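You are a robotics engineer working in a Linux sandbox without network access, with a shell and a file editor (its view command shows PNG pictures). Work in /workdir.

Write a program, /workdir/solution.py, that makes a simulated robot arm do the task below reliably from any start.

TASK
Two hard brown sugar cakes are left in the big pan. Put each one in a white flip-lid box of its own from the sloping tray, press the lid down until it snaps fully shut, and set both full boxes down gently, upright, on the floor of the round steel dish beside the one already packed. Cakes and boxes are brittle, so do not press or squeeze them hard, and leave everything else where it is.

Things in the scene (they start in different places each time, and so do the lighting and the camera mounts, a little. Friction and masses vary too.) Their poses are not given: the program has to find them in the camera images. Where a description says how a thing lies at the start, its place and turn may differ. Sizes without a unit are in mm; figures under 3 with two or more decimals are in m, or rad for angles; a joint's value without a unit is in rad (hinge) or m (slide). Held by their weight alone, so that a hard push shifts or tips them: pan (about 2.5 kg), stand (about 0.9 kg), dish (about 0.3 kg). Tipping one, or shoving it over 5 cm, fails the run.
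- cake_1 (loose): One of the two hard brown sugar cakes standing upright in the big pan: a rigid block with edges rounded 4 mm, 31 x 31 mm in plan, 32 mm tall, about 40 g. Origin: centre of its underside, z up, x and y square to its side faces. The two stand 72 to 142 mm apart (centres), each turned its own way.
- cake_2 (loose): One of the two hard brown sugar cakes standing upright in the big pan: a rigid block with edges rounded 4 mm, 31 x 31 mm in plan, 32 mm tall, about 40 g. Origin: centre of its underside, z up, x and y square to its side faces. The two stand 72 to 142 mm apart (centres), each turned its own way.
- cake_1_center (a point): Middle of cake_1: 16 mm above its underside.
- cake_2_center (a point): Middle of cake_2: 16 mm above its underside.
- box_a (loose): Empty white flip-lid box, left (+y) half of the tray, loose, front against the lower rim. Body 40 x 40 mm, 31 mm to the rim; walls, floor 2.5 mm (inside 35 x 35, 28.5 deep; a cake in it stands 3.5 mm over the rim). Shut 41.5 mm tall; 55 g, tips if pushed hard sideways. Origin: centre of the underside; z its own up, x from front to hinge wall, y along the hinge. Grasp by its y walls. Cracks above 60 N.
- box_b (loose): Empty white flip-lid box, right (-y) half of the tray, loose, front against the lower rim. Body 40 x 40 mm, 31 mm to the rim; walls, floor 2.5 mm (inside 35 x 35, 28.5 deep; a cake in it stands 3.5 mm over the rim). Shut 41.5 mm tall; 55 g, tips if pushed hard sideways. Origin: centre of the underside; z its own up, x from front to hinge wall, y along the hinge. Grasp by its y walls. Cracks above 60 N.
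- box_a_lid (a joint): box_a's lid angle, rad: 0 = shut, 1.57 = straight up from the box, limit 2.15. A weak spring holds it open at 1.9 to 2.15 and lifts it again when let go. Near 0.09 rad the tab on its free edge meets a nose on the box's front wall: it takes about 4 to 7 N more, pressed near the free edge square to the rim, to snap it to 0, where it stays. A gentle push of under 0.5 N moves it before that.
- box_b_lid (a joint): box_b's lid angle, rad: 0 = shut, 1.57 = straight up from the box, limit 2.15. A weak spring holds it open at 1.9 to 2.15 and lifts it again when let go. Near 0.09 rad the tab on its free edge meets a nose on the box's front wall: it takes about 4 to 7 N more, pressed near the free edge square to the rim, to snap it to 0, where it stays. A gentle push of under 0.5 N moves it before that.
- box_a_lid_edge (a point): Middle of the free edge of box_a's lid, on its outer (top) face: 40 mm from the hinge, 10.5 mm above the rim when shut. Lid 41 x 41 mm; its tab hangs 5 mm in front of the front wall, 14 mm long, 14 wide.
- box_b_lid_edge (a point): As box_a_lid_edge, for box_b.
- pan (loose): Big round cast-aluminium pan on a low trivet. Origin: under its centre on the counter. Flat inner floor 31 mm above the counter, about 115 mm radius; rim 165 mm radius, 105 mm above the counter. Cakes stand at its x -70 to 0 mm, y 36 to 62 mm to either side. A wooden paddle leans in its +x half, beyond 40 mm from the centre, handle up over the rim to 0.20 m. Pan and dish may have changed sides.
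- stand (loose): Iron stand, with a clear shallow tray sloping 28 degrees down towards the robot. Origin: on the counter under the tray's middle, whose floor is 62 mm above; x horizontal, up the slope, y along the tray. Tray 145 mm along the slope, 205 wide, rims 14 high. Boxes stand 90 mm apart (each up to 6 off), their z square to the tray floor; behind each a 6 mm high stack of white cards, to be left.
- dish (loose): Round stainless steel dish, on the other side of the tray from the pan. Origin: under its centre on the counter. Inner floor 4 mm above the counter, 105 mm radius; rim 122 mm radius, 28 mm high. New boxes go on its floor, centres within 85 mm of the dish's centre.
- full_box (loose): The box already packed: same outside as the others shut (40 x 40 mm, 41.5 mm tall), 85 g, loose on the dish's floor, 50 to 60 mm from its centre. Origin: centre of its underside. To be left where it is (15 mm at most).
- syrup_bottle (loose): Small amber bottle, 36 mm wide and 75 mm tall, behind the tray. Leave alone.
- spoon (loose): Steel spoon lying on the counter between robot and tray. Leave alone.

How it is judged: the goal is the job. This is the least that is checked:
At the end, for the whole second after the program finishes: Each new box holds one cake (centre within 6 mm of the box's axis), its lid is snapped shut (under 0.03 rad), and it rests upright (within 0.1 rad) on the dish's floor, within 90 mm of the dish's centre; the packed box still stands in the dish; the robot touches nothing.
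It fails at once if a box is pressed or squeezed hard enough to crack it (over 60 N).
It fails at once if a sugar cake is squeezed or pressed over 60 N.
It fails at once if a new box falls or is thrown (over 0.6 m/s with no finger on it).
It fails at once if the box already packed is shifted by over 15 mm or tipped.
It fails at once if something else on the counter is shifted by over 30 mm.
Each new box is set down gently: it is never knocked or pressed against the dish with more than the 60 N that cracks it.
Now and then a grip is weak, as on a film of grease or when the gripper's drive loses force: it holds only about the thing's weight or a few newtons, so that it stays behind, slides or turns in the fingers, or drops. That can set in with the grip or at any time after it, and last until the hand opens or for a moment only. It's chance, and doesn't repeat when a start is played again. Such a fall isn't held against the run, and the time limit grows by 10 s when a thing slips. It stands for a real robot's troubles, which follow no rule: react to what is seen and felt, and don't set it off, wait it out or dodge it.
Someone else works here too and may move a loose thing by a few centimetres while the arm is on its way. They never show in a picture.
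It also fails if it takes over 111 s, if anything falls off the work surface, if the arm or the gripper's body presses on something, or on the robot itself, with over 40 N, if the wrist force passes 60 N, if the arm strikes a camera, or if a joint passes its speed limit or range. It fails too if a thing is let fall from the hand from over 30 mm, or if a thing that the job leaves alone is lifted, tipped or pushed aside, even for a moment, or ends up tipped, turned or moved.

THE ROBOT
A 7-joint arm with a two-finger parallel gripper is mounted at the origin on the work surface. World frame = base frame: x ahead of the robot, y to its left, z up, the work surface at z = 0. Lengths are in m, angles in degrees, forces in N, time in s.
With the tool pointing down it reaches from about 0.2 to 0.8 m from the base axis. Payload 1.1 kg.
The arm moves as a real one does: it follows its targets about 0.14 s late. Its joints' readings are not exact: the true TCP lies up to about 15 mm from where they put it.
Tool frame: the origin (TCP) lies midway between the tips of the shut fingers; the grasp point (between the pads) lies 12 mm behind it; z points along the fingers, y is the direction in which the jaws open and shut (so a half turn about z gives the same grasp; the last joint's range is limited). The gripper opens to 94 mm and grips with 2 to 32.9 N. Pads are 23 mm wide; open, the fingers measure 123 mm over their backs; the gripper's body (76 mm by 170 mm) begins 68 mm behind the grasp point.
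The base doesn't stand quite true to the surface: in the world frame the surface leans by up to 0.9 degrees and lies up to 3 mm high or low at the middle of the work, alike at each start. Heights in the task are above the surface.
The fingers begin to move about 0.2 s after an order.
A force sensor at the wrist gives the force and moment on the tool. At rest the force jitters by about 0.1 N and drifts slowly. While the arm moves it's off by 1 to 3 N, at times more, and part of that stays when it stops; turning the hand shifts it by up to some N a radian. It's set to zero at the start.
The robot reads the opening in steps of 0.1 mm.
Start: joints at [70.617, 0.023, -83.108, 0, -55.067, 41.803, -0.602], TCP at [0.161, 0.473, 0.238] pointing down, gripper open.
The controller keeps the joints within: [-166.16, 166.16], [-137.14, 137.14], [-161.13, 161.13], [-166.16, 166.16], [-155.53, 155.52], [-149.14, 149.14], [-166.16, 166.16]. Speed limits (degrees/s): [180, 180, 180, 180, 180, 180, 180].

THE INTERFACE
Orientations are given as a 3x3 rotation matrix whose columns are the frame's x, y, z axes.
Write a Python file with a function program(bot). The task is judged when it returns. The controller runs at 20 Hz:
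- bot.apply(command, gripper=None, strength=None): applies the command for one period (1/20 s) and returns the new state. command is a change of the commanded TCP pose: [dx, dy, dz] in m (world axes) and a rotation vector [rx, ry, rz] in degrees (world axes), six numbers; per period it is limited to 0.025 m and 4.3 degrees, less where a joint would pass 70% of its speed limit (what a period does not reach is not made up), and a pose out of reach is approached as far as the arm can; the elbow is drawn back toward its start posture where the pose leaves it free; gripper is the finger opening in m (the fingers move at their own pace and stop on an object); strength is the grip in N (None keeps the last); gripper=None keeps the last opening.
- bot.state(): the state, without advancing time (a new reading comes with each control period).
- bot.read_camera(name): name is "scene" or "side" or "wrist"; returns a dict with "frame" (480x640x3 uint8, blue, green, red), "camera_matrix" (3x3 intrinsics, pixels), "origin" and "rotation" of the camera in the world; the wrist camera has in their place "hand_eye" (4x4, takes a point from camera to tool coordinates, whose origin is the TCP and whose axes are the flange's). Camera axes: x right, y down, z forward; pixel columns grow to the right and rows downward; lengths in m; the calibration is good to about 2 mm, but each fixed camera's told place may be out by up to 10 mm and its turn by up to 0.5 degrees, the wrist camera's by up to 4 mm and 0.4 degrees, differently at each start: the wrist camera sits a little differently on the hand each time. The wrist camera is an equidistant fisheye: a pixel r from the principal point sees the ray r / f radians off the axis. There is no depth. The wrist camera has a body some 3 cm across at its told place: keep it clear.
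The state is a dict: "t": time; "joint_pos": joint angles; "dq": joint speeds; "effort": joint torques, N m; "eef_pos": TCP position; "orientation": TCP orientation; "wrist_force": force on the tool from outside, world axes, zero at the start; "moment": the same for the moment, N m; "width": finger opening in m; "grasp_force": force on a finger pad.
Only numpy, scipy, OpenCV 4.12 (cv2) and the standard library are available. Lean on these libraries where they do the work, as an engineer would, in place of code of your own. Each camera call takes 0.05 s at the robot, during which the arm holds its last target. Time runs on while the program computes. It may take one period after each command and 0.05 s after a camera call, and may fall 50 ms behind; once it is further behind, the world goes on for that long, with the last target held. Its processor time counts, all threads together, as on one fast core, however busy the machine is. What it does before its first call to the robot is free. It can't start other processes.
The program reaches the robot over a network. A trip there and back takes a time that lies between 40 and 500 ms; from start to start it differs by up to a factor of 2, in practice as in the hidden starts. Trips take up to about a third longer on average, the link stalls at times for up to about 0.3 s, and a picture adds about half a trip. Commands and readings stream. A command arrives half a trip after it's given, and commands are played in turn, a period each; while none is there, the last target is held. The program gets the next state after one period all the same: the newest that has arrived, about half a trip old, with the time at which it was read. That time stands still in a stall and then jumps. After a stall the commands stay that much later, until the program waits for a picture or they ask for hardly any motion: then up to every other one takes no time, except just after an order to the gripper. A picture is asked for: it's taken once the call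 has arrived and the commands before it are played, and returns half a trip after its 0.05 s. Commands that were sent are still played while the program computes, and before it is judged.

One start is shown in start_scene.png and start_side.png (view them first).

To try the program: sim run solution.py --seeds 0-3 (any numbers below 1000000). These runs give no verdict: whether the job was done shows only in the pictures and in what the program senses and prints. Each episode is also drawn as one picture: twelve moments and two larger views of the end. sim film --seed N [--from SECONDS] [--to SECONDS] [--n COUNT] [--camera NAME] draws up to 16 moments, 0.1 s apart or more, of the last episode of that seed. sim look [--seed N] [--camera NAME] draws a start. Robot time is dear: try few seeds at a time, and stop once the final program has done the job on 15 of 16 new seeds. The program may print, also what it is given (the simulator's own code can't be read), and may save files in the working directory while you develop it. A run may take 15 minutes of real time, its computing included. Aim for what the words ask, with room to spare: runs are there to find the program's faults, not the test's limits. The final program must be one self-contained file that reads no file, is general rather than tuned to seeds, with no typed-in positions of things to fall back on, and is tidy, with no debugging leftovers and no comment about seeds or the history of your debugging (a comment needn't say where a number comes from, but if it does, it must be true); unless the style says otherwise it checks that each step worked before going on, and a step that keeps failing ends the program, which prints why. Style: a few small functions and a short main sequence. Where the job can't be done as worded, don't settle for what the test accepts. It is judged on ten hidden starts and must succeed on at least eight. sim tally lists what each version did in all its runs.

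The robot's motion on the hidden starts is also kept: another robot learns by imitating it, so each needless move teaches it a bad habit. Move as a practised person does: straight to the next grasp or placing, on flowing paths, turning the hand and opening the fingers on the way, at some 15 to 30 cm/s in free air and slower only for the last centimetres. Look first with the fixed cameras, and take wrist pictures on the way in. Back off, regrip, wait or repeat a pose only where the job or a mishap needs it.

```bash
cd /workdir; ls -la; sim --help; nproc; python3 -V
```

View /workdir/start_scene.png

View /workdir/start_side.png

```text
total 908
drwxr-xr-x  3 agent agent   4096 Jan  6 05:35 .
drwxr-xr-x 23 root  root    4096 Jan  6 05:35 ..
drwxr-xr-x  2 agent agent   4096 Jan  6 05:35 pics
-rw-r--r--  1 agent agent 489056 Jan  1  1970 start_scene.png
-rw-r--r--  1 agent agent 423159 Jan  1  1970 start_side.png
usage: sim [-h] {run,look,film,tally} ...

positional arguments:
  {run,look,film,tally}

options:
  -h, --help            show this help message and exit
4
Python 3.13.15
```

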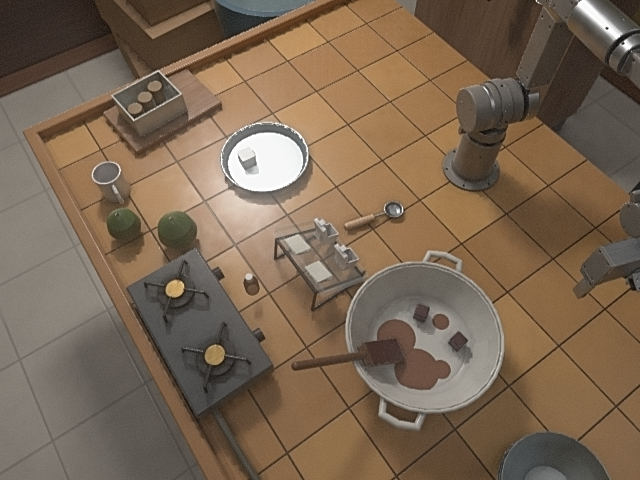

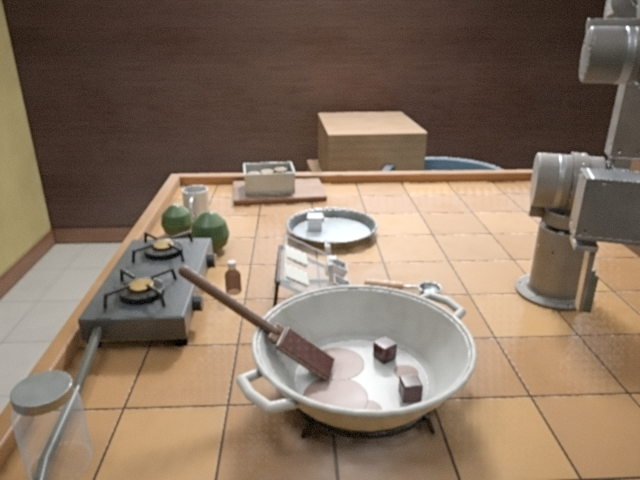

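```bash
cd /workdir; for c in run look film tally; do sim $c --help; done; ls pics; for s in 1 2 3; do sim look --seed $s; done; sim look --seed 1 --camera wrist; python3 -c "import cv2,scipy,numpy;print(cv2.__version__,scipy.__version__,numpy.__version__)"; pip list 2>/dev/null
```

```text
usage: sim run [-h] [--seeds SEEDS] [--film] program

positional arguments:
  program

options:
  -h, --help     show this help message and exit
  --seeds SEEDS
  --film
usage: sim look [-h] [--seed SEED] [--camera CAMERA]

options:
  -h, --help       show this help message and exit
  --seed SEED
  --camera CAMERA
usage: sim film [-h] [--seed SEED] [--from START] [--to STOP] [--n N]
                [--camera CAMERA]

options:
  -h, --help       show this help message and exit
  --seed SEED
  --from START
  --to STOP
  --n N
  --camera CAMERA
usage: sim tally [-h] [program]

positional arguments:
  program

options:
  -h, --help  show this help message and exit
picture: /workdir/pics/look_1.png
picture: /workdir/pics/look_2.png
picture: /workdir/pics/look_3.png
picture: /workdir/pics/look_4.png
4.12.0 1.16.1 2.3.5
```

View /workdir/pics/look_1.png

View /workdir/pics/look_2.png

View /workdir/pics/look_3.png

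View /workdir/pics/look_4.png

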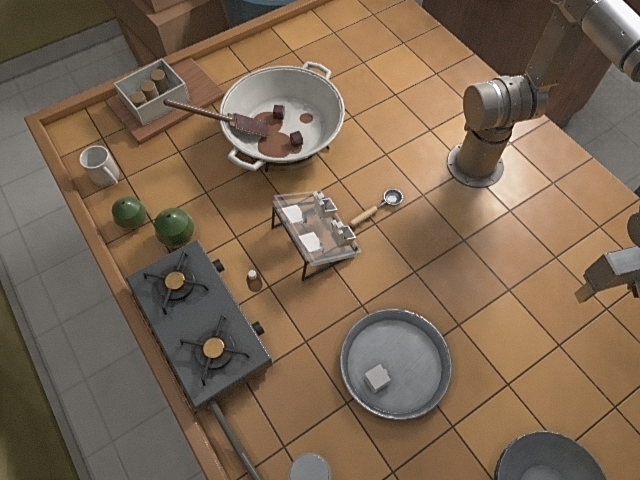

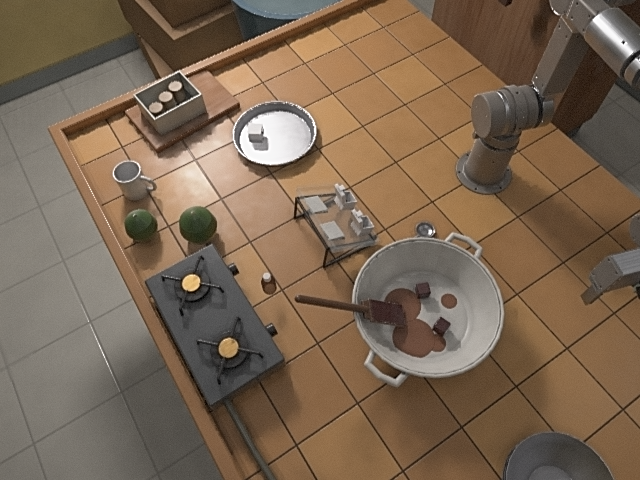

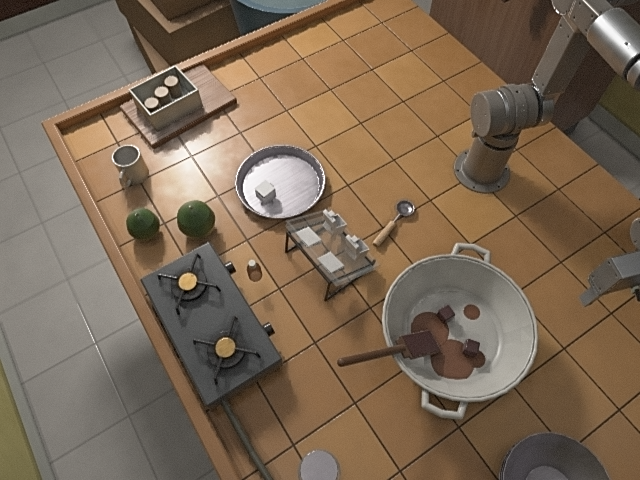

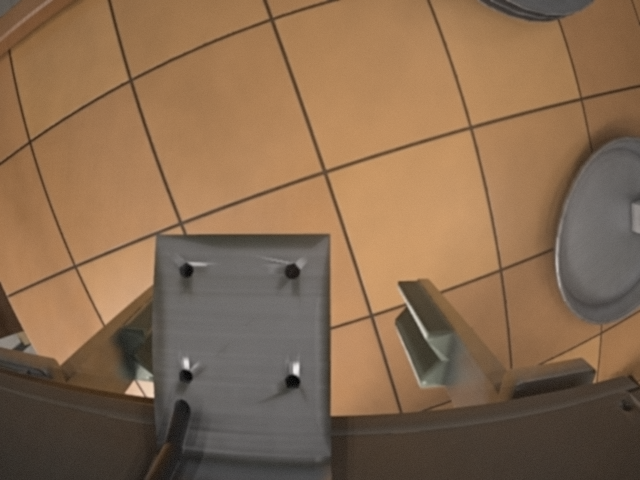

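```bash
cd /workdir; mkdir -p d; cat > p0.py <<'E'
import numpy as np, pickle, time, os
np.set_printoptions(precision=4,suppress=True,linewidth=150)
def program(bot):
    s=bot.state(); 
    c={n:bot.read_camera(n) for n in ('scene','side','wrist')}
    print(s)
    for n in c: print(n,{k:v for k,v in c[n].items() if k!='frame'})
    print(bot.state()['t'])
    ws=[]
    for w in (0.06,0.04,0.031,0.0):
        for i in range(25): s=bot.apply([0]*6,w,10)
        ws.append((bot.read_camera('wrist'),s))
    pickle.dump((s,c,ws),open('d/s_%d.pkl'%(abs(c['scene']['origin'][0])*1e7),'wb'))
E
time sim run p0.py --seeds 0-1; ls d
```

```text
seed 0: ran (8.62 s)
  peaks (forces smoothed over 0.04 s; joint_speed as a share of its limit): {'wrist_N': 0.03, 'joint_speed': 0.0}
  printed:
    {'t': 0.0, 'joint_pos': array([ 70.6165,   0.0562, -83.1649,   0.006 , -55.0797,  41.7998,  -0.5997]), 'dq': array([-0.1983, -0.0849, -0.1284, -0.0126,  0.0666,  0.3181,  0.0327]), 'effort': array([ -0.1836, -16.0311,  15.7732,  -0.4755,   1.2887,   0.0312,   0.0209]), 'eef_pos': array([0.1608, 0.473 , 0.2377]), 'orientation': array([[-0.322 , -0.9467, -0.0007],
           [-0.9467,  0.322 , -0.0016],
           [ 0.0018,  0.0001, -1.    ]]), 'wrist_force': array([0., 0., 0.]), 'moment': array([-0.0019, -0.0013, -0.0029]), 'grasp_force': 0.0, 'width': 0.093958}
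    scene {'camera_matrix': array([[516.0121,   0.    , 325.5105],
           [  0.    , 516.0121, 238.3095],
           [  0.    ,   0.    ,   1.    ]]), 'origin': array([0.8521, 0.5052, 1.2144]), 'rotation': array([[-0.8474,  0.4564, -0.2714],
           [ 0.5305,  0.7494, -0.3961],
           [ 0.0226, -0.4796, -0.8772]])}
    side {'camera_matrix': array([[539.5792,   0.    , 319.5275],
           [  0.    , 539.5792, 242.7176],
           [  0.    ,   0.    ,   1.    ]]), 'origin': array([0.5626, 1.025 , 0.559 ]), 'rotation': array([[-0.9993, -0.0182, -0.0318],
           [ 0.0215,  0.412 , -0.9109],
           [ 0.0297, -0.911 , -0.4113]])}
    wrist {'camera_matrix': array([[371.6483,   0.    , 318.0579],
           [  0.    , 371.6483, 239.8333],
           [  0.    ,   0.    ,   1.    ]]), 'hand_eye': array([[ 0.0006,  0.9701,  0.2426, -0.066 ],
           [-1.    ,  0.0006,  0.0003, -0.0091],
           [ 0.0001, -0.2426,  0.9701, -0.152 ],
           [ 0.    ,  0.    ,  0.    ,  1.    ]])}
    0.9
seed 1: ran (7.95 s)
  peaks (forces smoothed over 0.04 s; joint_speed as a share of its limit): {'wrist_N': 0.03, 'joint_speed': 0.0}
  printed:
    {'t': 0.0, 'joint_pos': array([ 70.6177,   0.0573, -83.1665,   0.0048, -55.0794,  41.8029,  -0.6021]), 'dq': array([-0.1692, -0.0111,  0.2506,  0.1592,  0.0915,  0.1673,  0.0896]), 'effort': array([ -0.1806, -16.0085,  15.784 ,  -0.4487,   1.3088,   0.0399,   0.0205]), 'eef_pos': array([0.1608, 0.473 , 0.2377]), 'orientation': array([[-0.3219, -0.9468, -0.0007],
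           [-0.9468,  0.3219, -0.0017],
           [ 0.0019,  0.0001, -1.    ]]), 'wrist_force': array([0., 0., 0.]), 'moment': array([ 0.0029, -0.0066,  0.002 ]), 'grasp_force': 0.0, 'width': 0.093958}
    scene {'camera_matrix': array([[516.0121,   0.    , 325.5105],
           [  0.    , 516.0121, 238.3095],
           [  0.    ,   0.    ,   1.    ]]), 'origin': array([0.8563, 0.4854, 1.1719]), 'rotation': array([[-0.8318,  0.4818, -0.2755],
           [ 0.5548,  0.737 , -0.3861],
           [ 0.017 , -0.474 , -0.8803]])}
    side {'camera_matrix': array([[539.5792,   0.    , 319.5275],
           [  0.    , 539.5792, 242.7176],
           [  0.    ,   0.    ,   1.    ]]), 'origin': array([0.5624, 1.0387, 0.574 ]), 'rotation': array([[-0.9989,  0.0284, -0.0364],
           [ 0.0449,  0.4168, -0.9079],
           [-0.0106, -0.9085, -0.4177]])}
    wrist {'camera_matrix': array([[371.6483,   0.    , 318.0579],
           [  0.    , 371.6483, 239.8333],
           [  0.    ,   0.    ,   1.    ]]), 'hand_eye': array([[ 0.0006,  0.9701,  0.2426, -0.066 ],
           [-1.    ,  0.0006,  0.0003, -0.0091],
           [ 0.0001, -0.2426,  0.9701, -0.152 ],
           [ 0.    ,  0.    ,  0.    ,  1.    ]])}
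    0.6167
seed 0 drawn, picture: /workdir/pics/film_2_0.png
seed 1 drawn, picture: /workdir/pics/film_2_1.png
2 run
s_8521469.pkl
s_8563259.pkl

real	0m10.284s
user	0m0.015s
sys	0m0.011s
```

```bash
cd /workdir; cat > v.py <<'E'
import pickle,cv2,numpy as np
s,c,ws=pickle.load(open('d/s_8521469.pkl','rb'))
im=[c['wrist']['frame']]+[w[0]['frame'] for w in ws[1:]]
print([w[1]['width'] for w in ws])
cv2.imwrite('t.png',np.vstack([np.hstack(im[:2]),np.hstack(im[2:])]))
E
python3 v.py
```

View /workdir/t.png

View /workdir/pics/film_2_0.png

```text
[0.05995, 0.040003000000000004, 0.030956, 0.000436]
```

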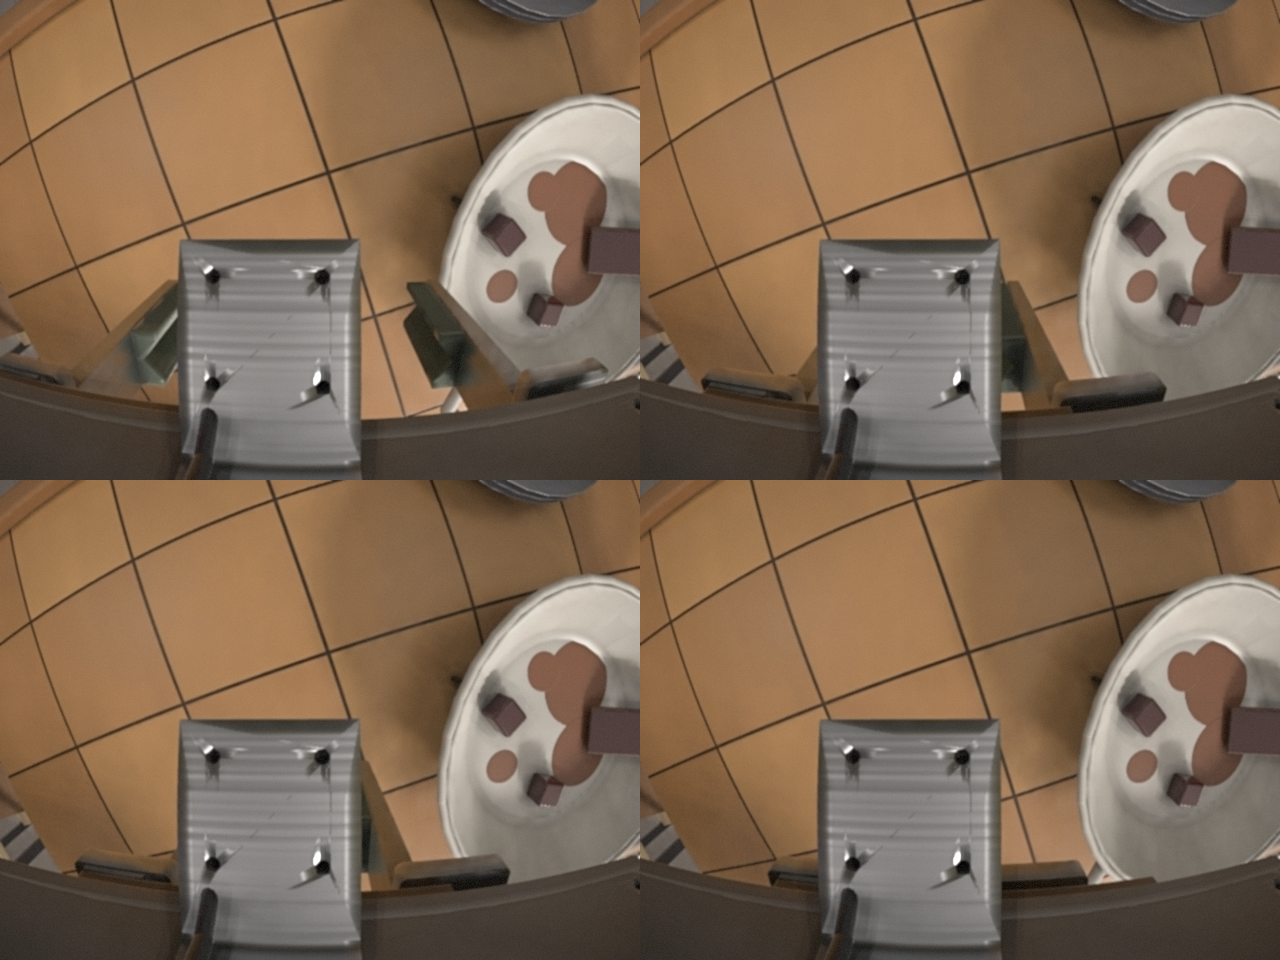

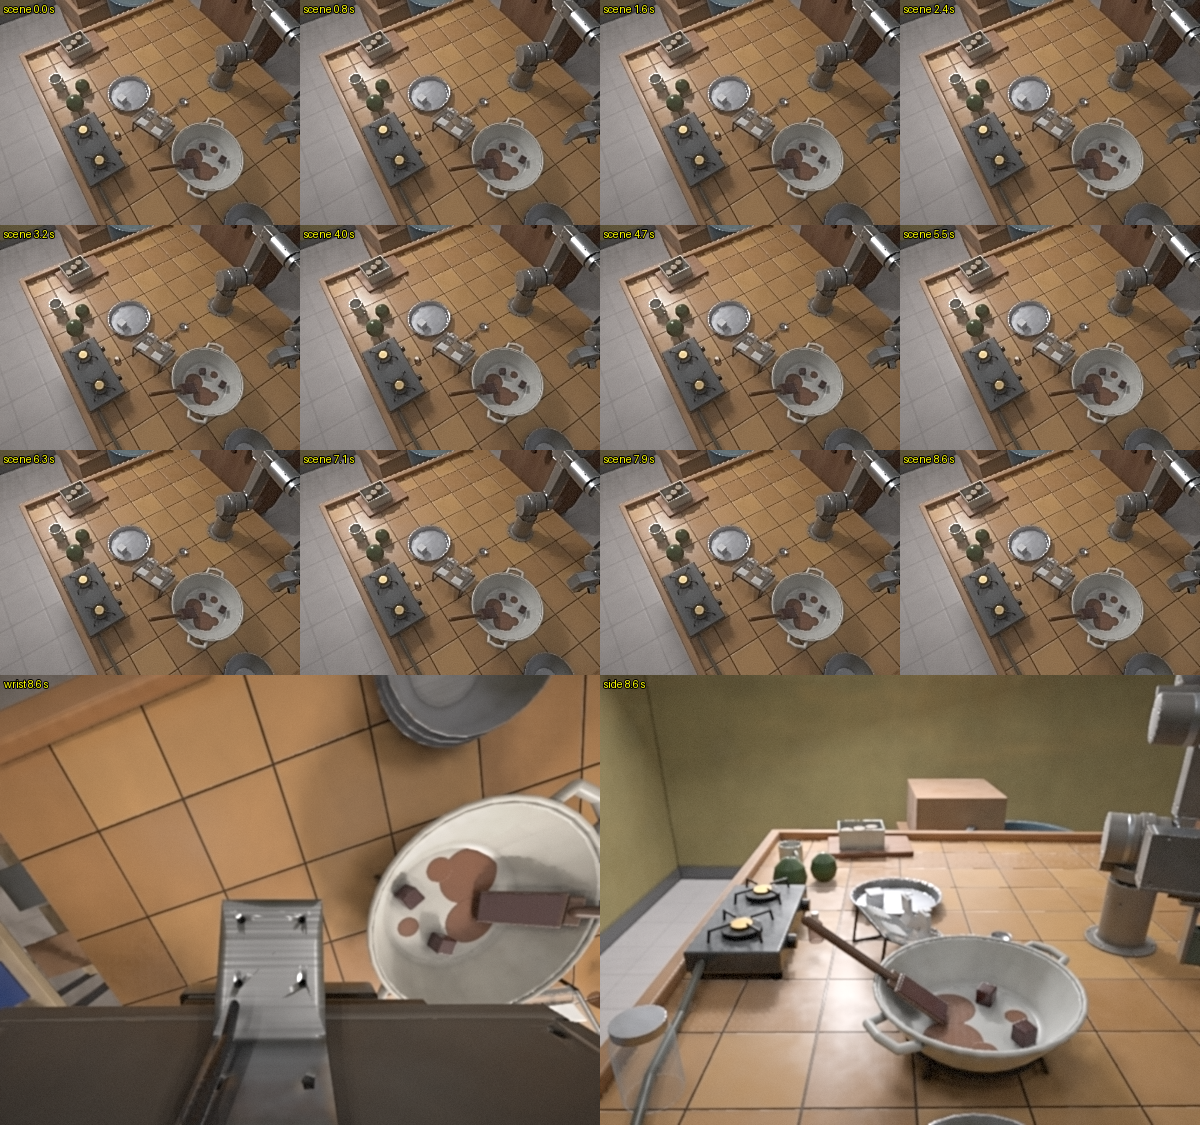

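```bash
cd /workdir; mkdir -p st; cat > p1.py <<'E'
import numpy as np, pickle
def program(bot):
    c={n:bot.read_camera(n) for n in ('scene','side','wrist')}
    k=int(abs(c['scene']['origin'][0])*1e7); print(k,bot.state()['t'],c['wrist']['hand_eye'][:3,3])
    pickle.dump((bot.state(),c),open('st/%d.pkl'%k,'wb'))
E
sim run p1.py --seeds 0-15 > o.txt; grep -A3 ': ran' o.txt | grep -v -e peaks -e printed -e '^--' | paste - - | tee keys.txt
awk '{gsub(":","",$2); print "mv st/"$6".pkl st/s"$2".pkl"}' keys.txt | sh
cat > v.py <<'E'
import pickle,cv2,numpy as np
out=[]
for i in range(16):
    s,c=pickle.load(open(f'st/s{i}.pkl','rb')); c=c['scene']
    X,Y=np.meshgrid(np.arange(.75,.15,-.0025),np.arange(.55,-.55,-.0025),indexing='ij')
    P=(np.dstack([X,Y,X*0+.07])-c['origin'])@c['rotation']@c['camera_matrix'].T
    out.append(cv2.remap(c['frame'],(P[...,:2]/P[...,2:]).astype('f'),None,1))
cv2.imwrite('t.png',np.vstack([np.hstack(out[i:i+4]) for i in range(0,16,4)]))
E
python3 v.py
```

View /workdir/t.png

```text
seed 0: ran (2.29 s)	    8521469 0.9 [-0.06599923 -0.00905395 -0.15197289]
seed 1: ran (1.98 s)	    8563259 0.6167 [-0.0659995  -0.00905127 -0.15197386]
seed 2: ran (1.97 s)	    8700250 0.6167 [-0.06599734 -0.00904541 -0.15197366]
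seed 3: ran (2.16 s)	    8705624 0.775 [-0.06599928 -0.00905133 -0.15197366]
seed 4: ran (2.29 s)	    8677325 0.8917 [-0.06600001 -0.00905213 -0.15197407]
seed 5: ran (2.21 s)	    8602580 0.825 [-0.06599725 -0.00904703 -0.15197312]
seed 6: ran (2.24 s)	    8546853 0.8583 [-0.06599972 -0.00905154 -0.15197398]
seed 7: ran (2.33 s)	    8449865 0.9417 [-0.06600144 -0.0090505  -0.15197575]
seed 8: ran (2.24 s)	    8874113 0.8583 [-0.06599813 -0.00904497 -0.15197446]
seed 9: ran (1.97 s)	    8570075 0.6167 [-0.06599525 -0.00904842 -0.15197103]
seed 10: ran (2.24 s)	    8551126 0.8583 [-0.06599835 -0.00905233 -0.15197258]
seed 11: ran (2.11 s)	    8460085 0.7417 [-0.06599867 -0.00904506 -0.1519749 ]
seed 12: ran (2.44 s)	    8578556 1.0333 [-0.06599824 -0.00905022 -0.15197307]
seed 13: ran (2.28 s)	    8742931 0.9 [-0.06599532 -0.00904642 -0.15197166]
seed 14: ran (2.08 s)	    8695818 0.7083 [-0.06599701 -0.00905074 -0.15197188]
seed 15: ran (1.99 s)	    8525090 0.6333 [-0.06600188 -0.00905036 -0.15197617]
```

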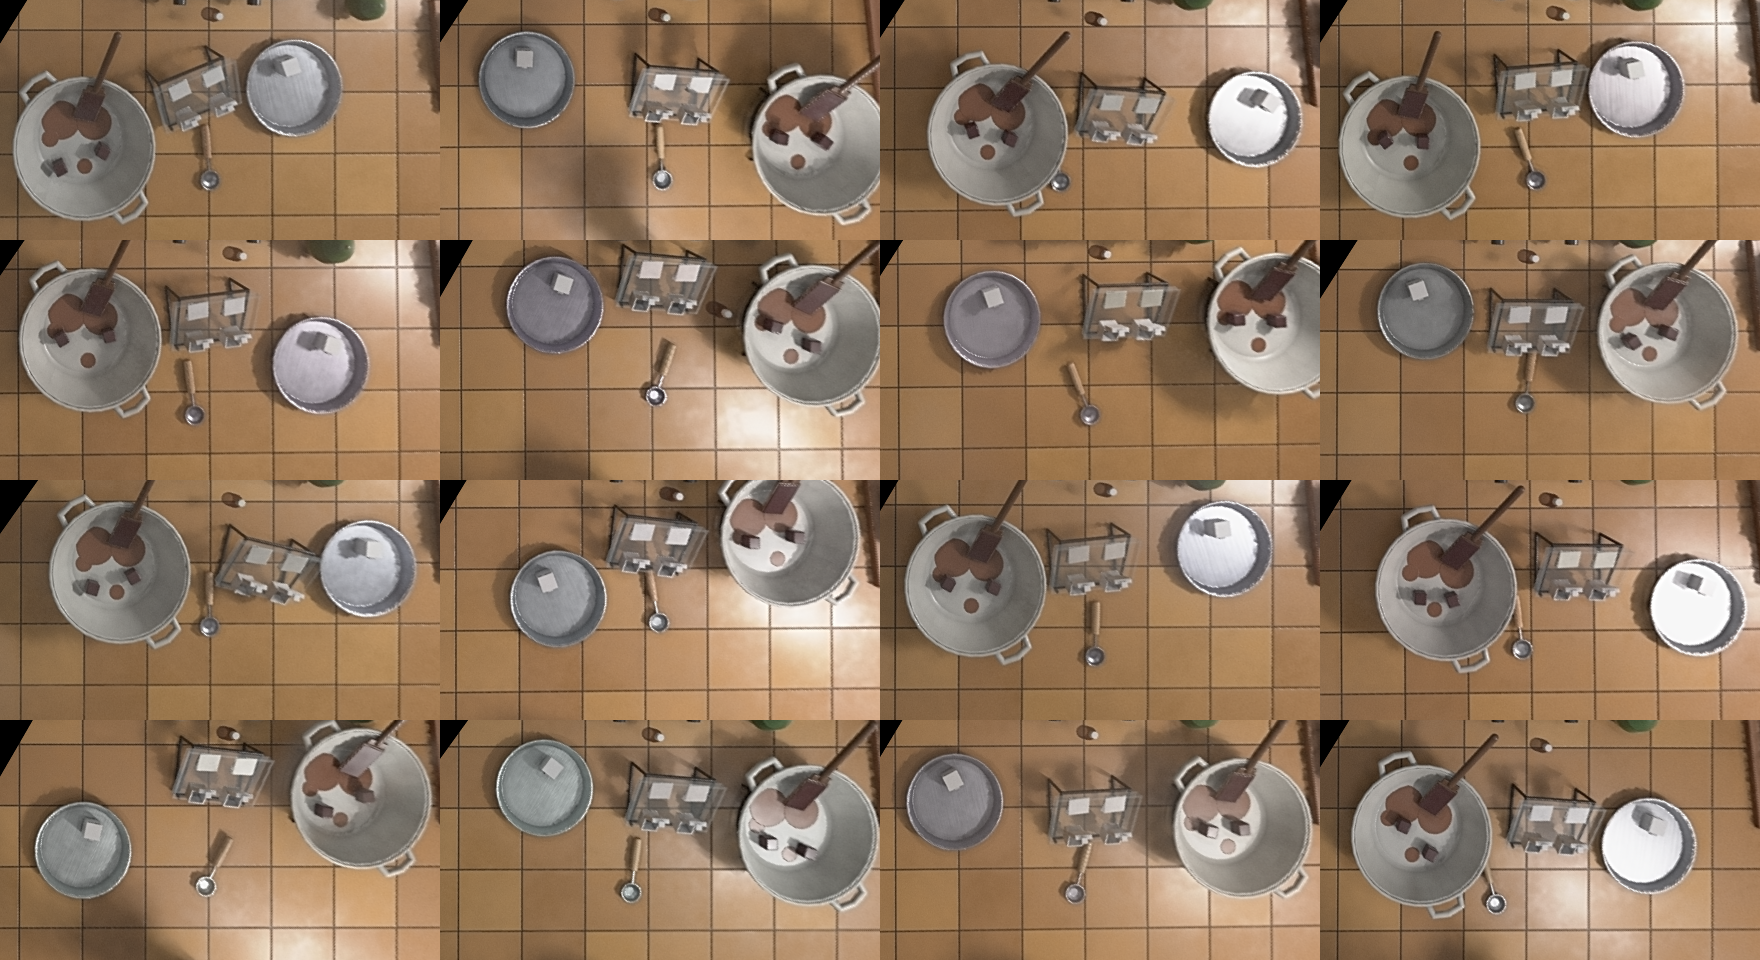

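```bash
cd /workdir; cat > base.py <<'E'
import cv2
import numpy as np
from scipy import ndimage
from scipy.spatial.transform import Rotation

cv2.setNumThreads(1)
DT = 0.05
SLOPE = np.radians(28)
UP = np.array([0.0, 0.0, 1.0])

def pose(pos=(0, 0, 0), yaw=0.0, pitch=0.0):
    T = np.eye(4)
    T[:3, :3] = Rotation.from_euler("ZY", [yaw, pitch]).as_matrix()
    T[:3, 3] = pos
    return T

def apply(T, points):
    return np.asarray(points) @ T[:3, :3].T + T[:3, 3]

def hand(frame, x=0.0, y=0.0, z=0.0):
    return frame @ pose((x, y, z), pitch=np.pi)

class View:
    def __init__(self, shot, T=None):
        self.image, self.K = shot["frame"], shot["camera_matrix"]
        self.fisheye = T is not None
        if T is None:
            T = pose(shot["origin"]); T[:3, :3] = shot["rotation"]
        self.T, self.origin = T, T[:3, 3]
    def project(self, points):
        p = (np.asarray(points) - self.origin) @ self.T[:3, :3]
        if self.fisheye:
            r = np.hypot(p[..., 0], p[..., 1]) + 1e-12
            scale = np.arctan2(r, p[..., 2]) / r
        else:
            scale = 1 / p[..., 2]
        return p[..., :2] * scale[..., None] * self.K[0, 0] + self.K[:2, 2]
    def plan(self, frame, half_x, half_y, step):
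        x, y = np.meshgrid(np.arange(-half_x, half_x, step), np.arange(-half_y, half_y, step), indexing="ij")
        points = apply(frame, np.dstack([x, y, 0 * x]))
        return cv2.remap(self.image, self.project(points).astype(np.float32), None, cv2.INTER_LINEAR), points

def greyness(image):
    f = image.astype(np.float32)
    return np.clip((f.min(2) / (f.max(2) + 1) - 0.6) / 0.2, 0, 1)

def find_rim(view, radius, height, avoid=None):
    step = 0.004
    image, points = view.plan(pose((0.45, 0, height)), 0.42, 0.72, step)
    n = int(radius / step) + 5
    r = np.hypot(*np.mgrid[-n:n + 1, -n:n + 1]) * step - radius
    inside, outside = (r < 0) & (r > -0.016), (r > 0) & (r < 0.016)
    score = cv2.filter2D(greyness(image), -1, inside / inside.sum() - outside / outside.sum())
    score[np.hypot(points[..., 0], points[..., 1]) > 0.78] = 0
    if avoid is not None:
        score[np.linalg.norm(points - avoid, axis=2) < 0.3] = 0
    return points.reshape(-1, 3)[score.argmax()] * (1, 1, 0), score.max()

def find_tray(view, pan, dish):
    step=0.003
    image, points = view.plan(pose((pan+dish)/2+0.08*UP), 0.25, 0.25, step)
    white = image.min(2).astype(np.float32)*greyness(image)
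    return image,white,points
E
cat > v.py <<'E'
from base import *
import pickle
np.set_printoptions(precision=3,suppress=True)
out=[];w=[]
for i in range(16):
    s,c=pickle.load(open(f'st/s{i}.pkl','rb')); v=View(c['scene'])
    p,a=find_rim(v,.168,.105); d,b=find_rim(v,.122,.028,p); print(i,p,round(a,2),d,round(b,2))
    u=v.project([.5,0,.06]).astype(int)
    out.append(cv2.resize(v.image[u[1]-70:u[1]+70,u[0]-70:u[0]+70],None,fx=3,fy=3,interpolation=cv2.INTER_CUBIC))
    w.append(c['wrist']['frame'][200:480,80:520])
cv2.imwrite('t.png',np.vstack([np.hstack(out[i:i+4]) for i in range(0,12,4)]))
cv2.imwrite('t2.png',np.vstack([np.hstack(w[i:i+4]) for i in range(0,16,4)]))
E
python3 v.py
```

View /workdir/t.png

View /workdir/t2.png

```text
0 [0.394 0.344 0.   ] 0.49 [ 0.518 -0.212  0.   ] 0.58
1 [ 0.406 -0.372  0.   ] 0.72 [0.538 0.328 0.   ] 0.74
2 [0.43  0.268 0.   ] 0.67 [ 0.434 -0.42   0.   ] 0.67
3 [0.398 0.336 0.   ] 0.65 [ 0.514 -0.264  0.   ] 0.57
4 [0.51  0.336 0.   ] 0.56 [ 0.418 -0.28   0.   ] 0.55
5 [ 0.53  -0.356  0.   ] 0.48 [0.578 0.256 0.   ] 0.69
6 [ 0.55  -0.412  0.   ] 0.59 [0.542 0.264 0.   ] 0.72
7 [ 0.526 -0.292  0.   ] 0.55 [0.562 0.28  0.   ] 0.74
8 [0.53 0.26 0.  ] 0.62 [ 0.514 -0.408  0.   ] 0.55
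9 [ 0.618 -0.3    0.   ] 0.48 [0.438 0.244 0.   ] 0.71
10 [0.498 0.32  0.   ] 0.61 [ 0.562 -0.344  0.   ] 0.32
11 [0.49  0.248 0.   ] 0.62 [ 0.414 -0.424  0.   ] 0.44
12 [ 0.562 -0.328  0.   ] 0.58 [0.41 0.34 0.  ] 0.73
13 [ 0.478 -0.348  0.   ] 0.41 [0.57  0.284 0.   ] 0.67
14 [ 0.494 -0.332  0.   ] 0.45 [0.534 0.36  0.   ] 0.72
15 [0.474 0.304 0.   ] 0.62 [ 0.422 -0.3    0.   ] 0.62
```

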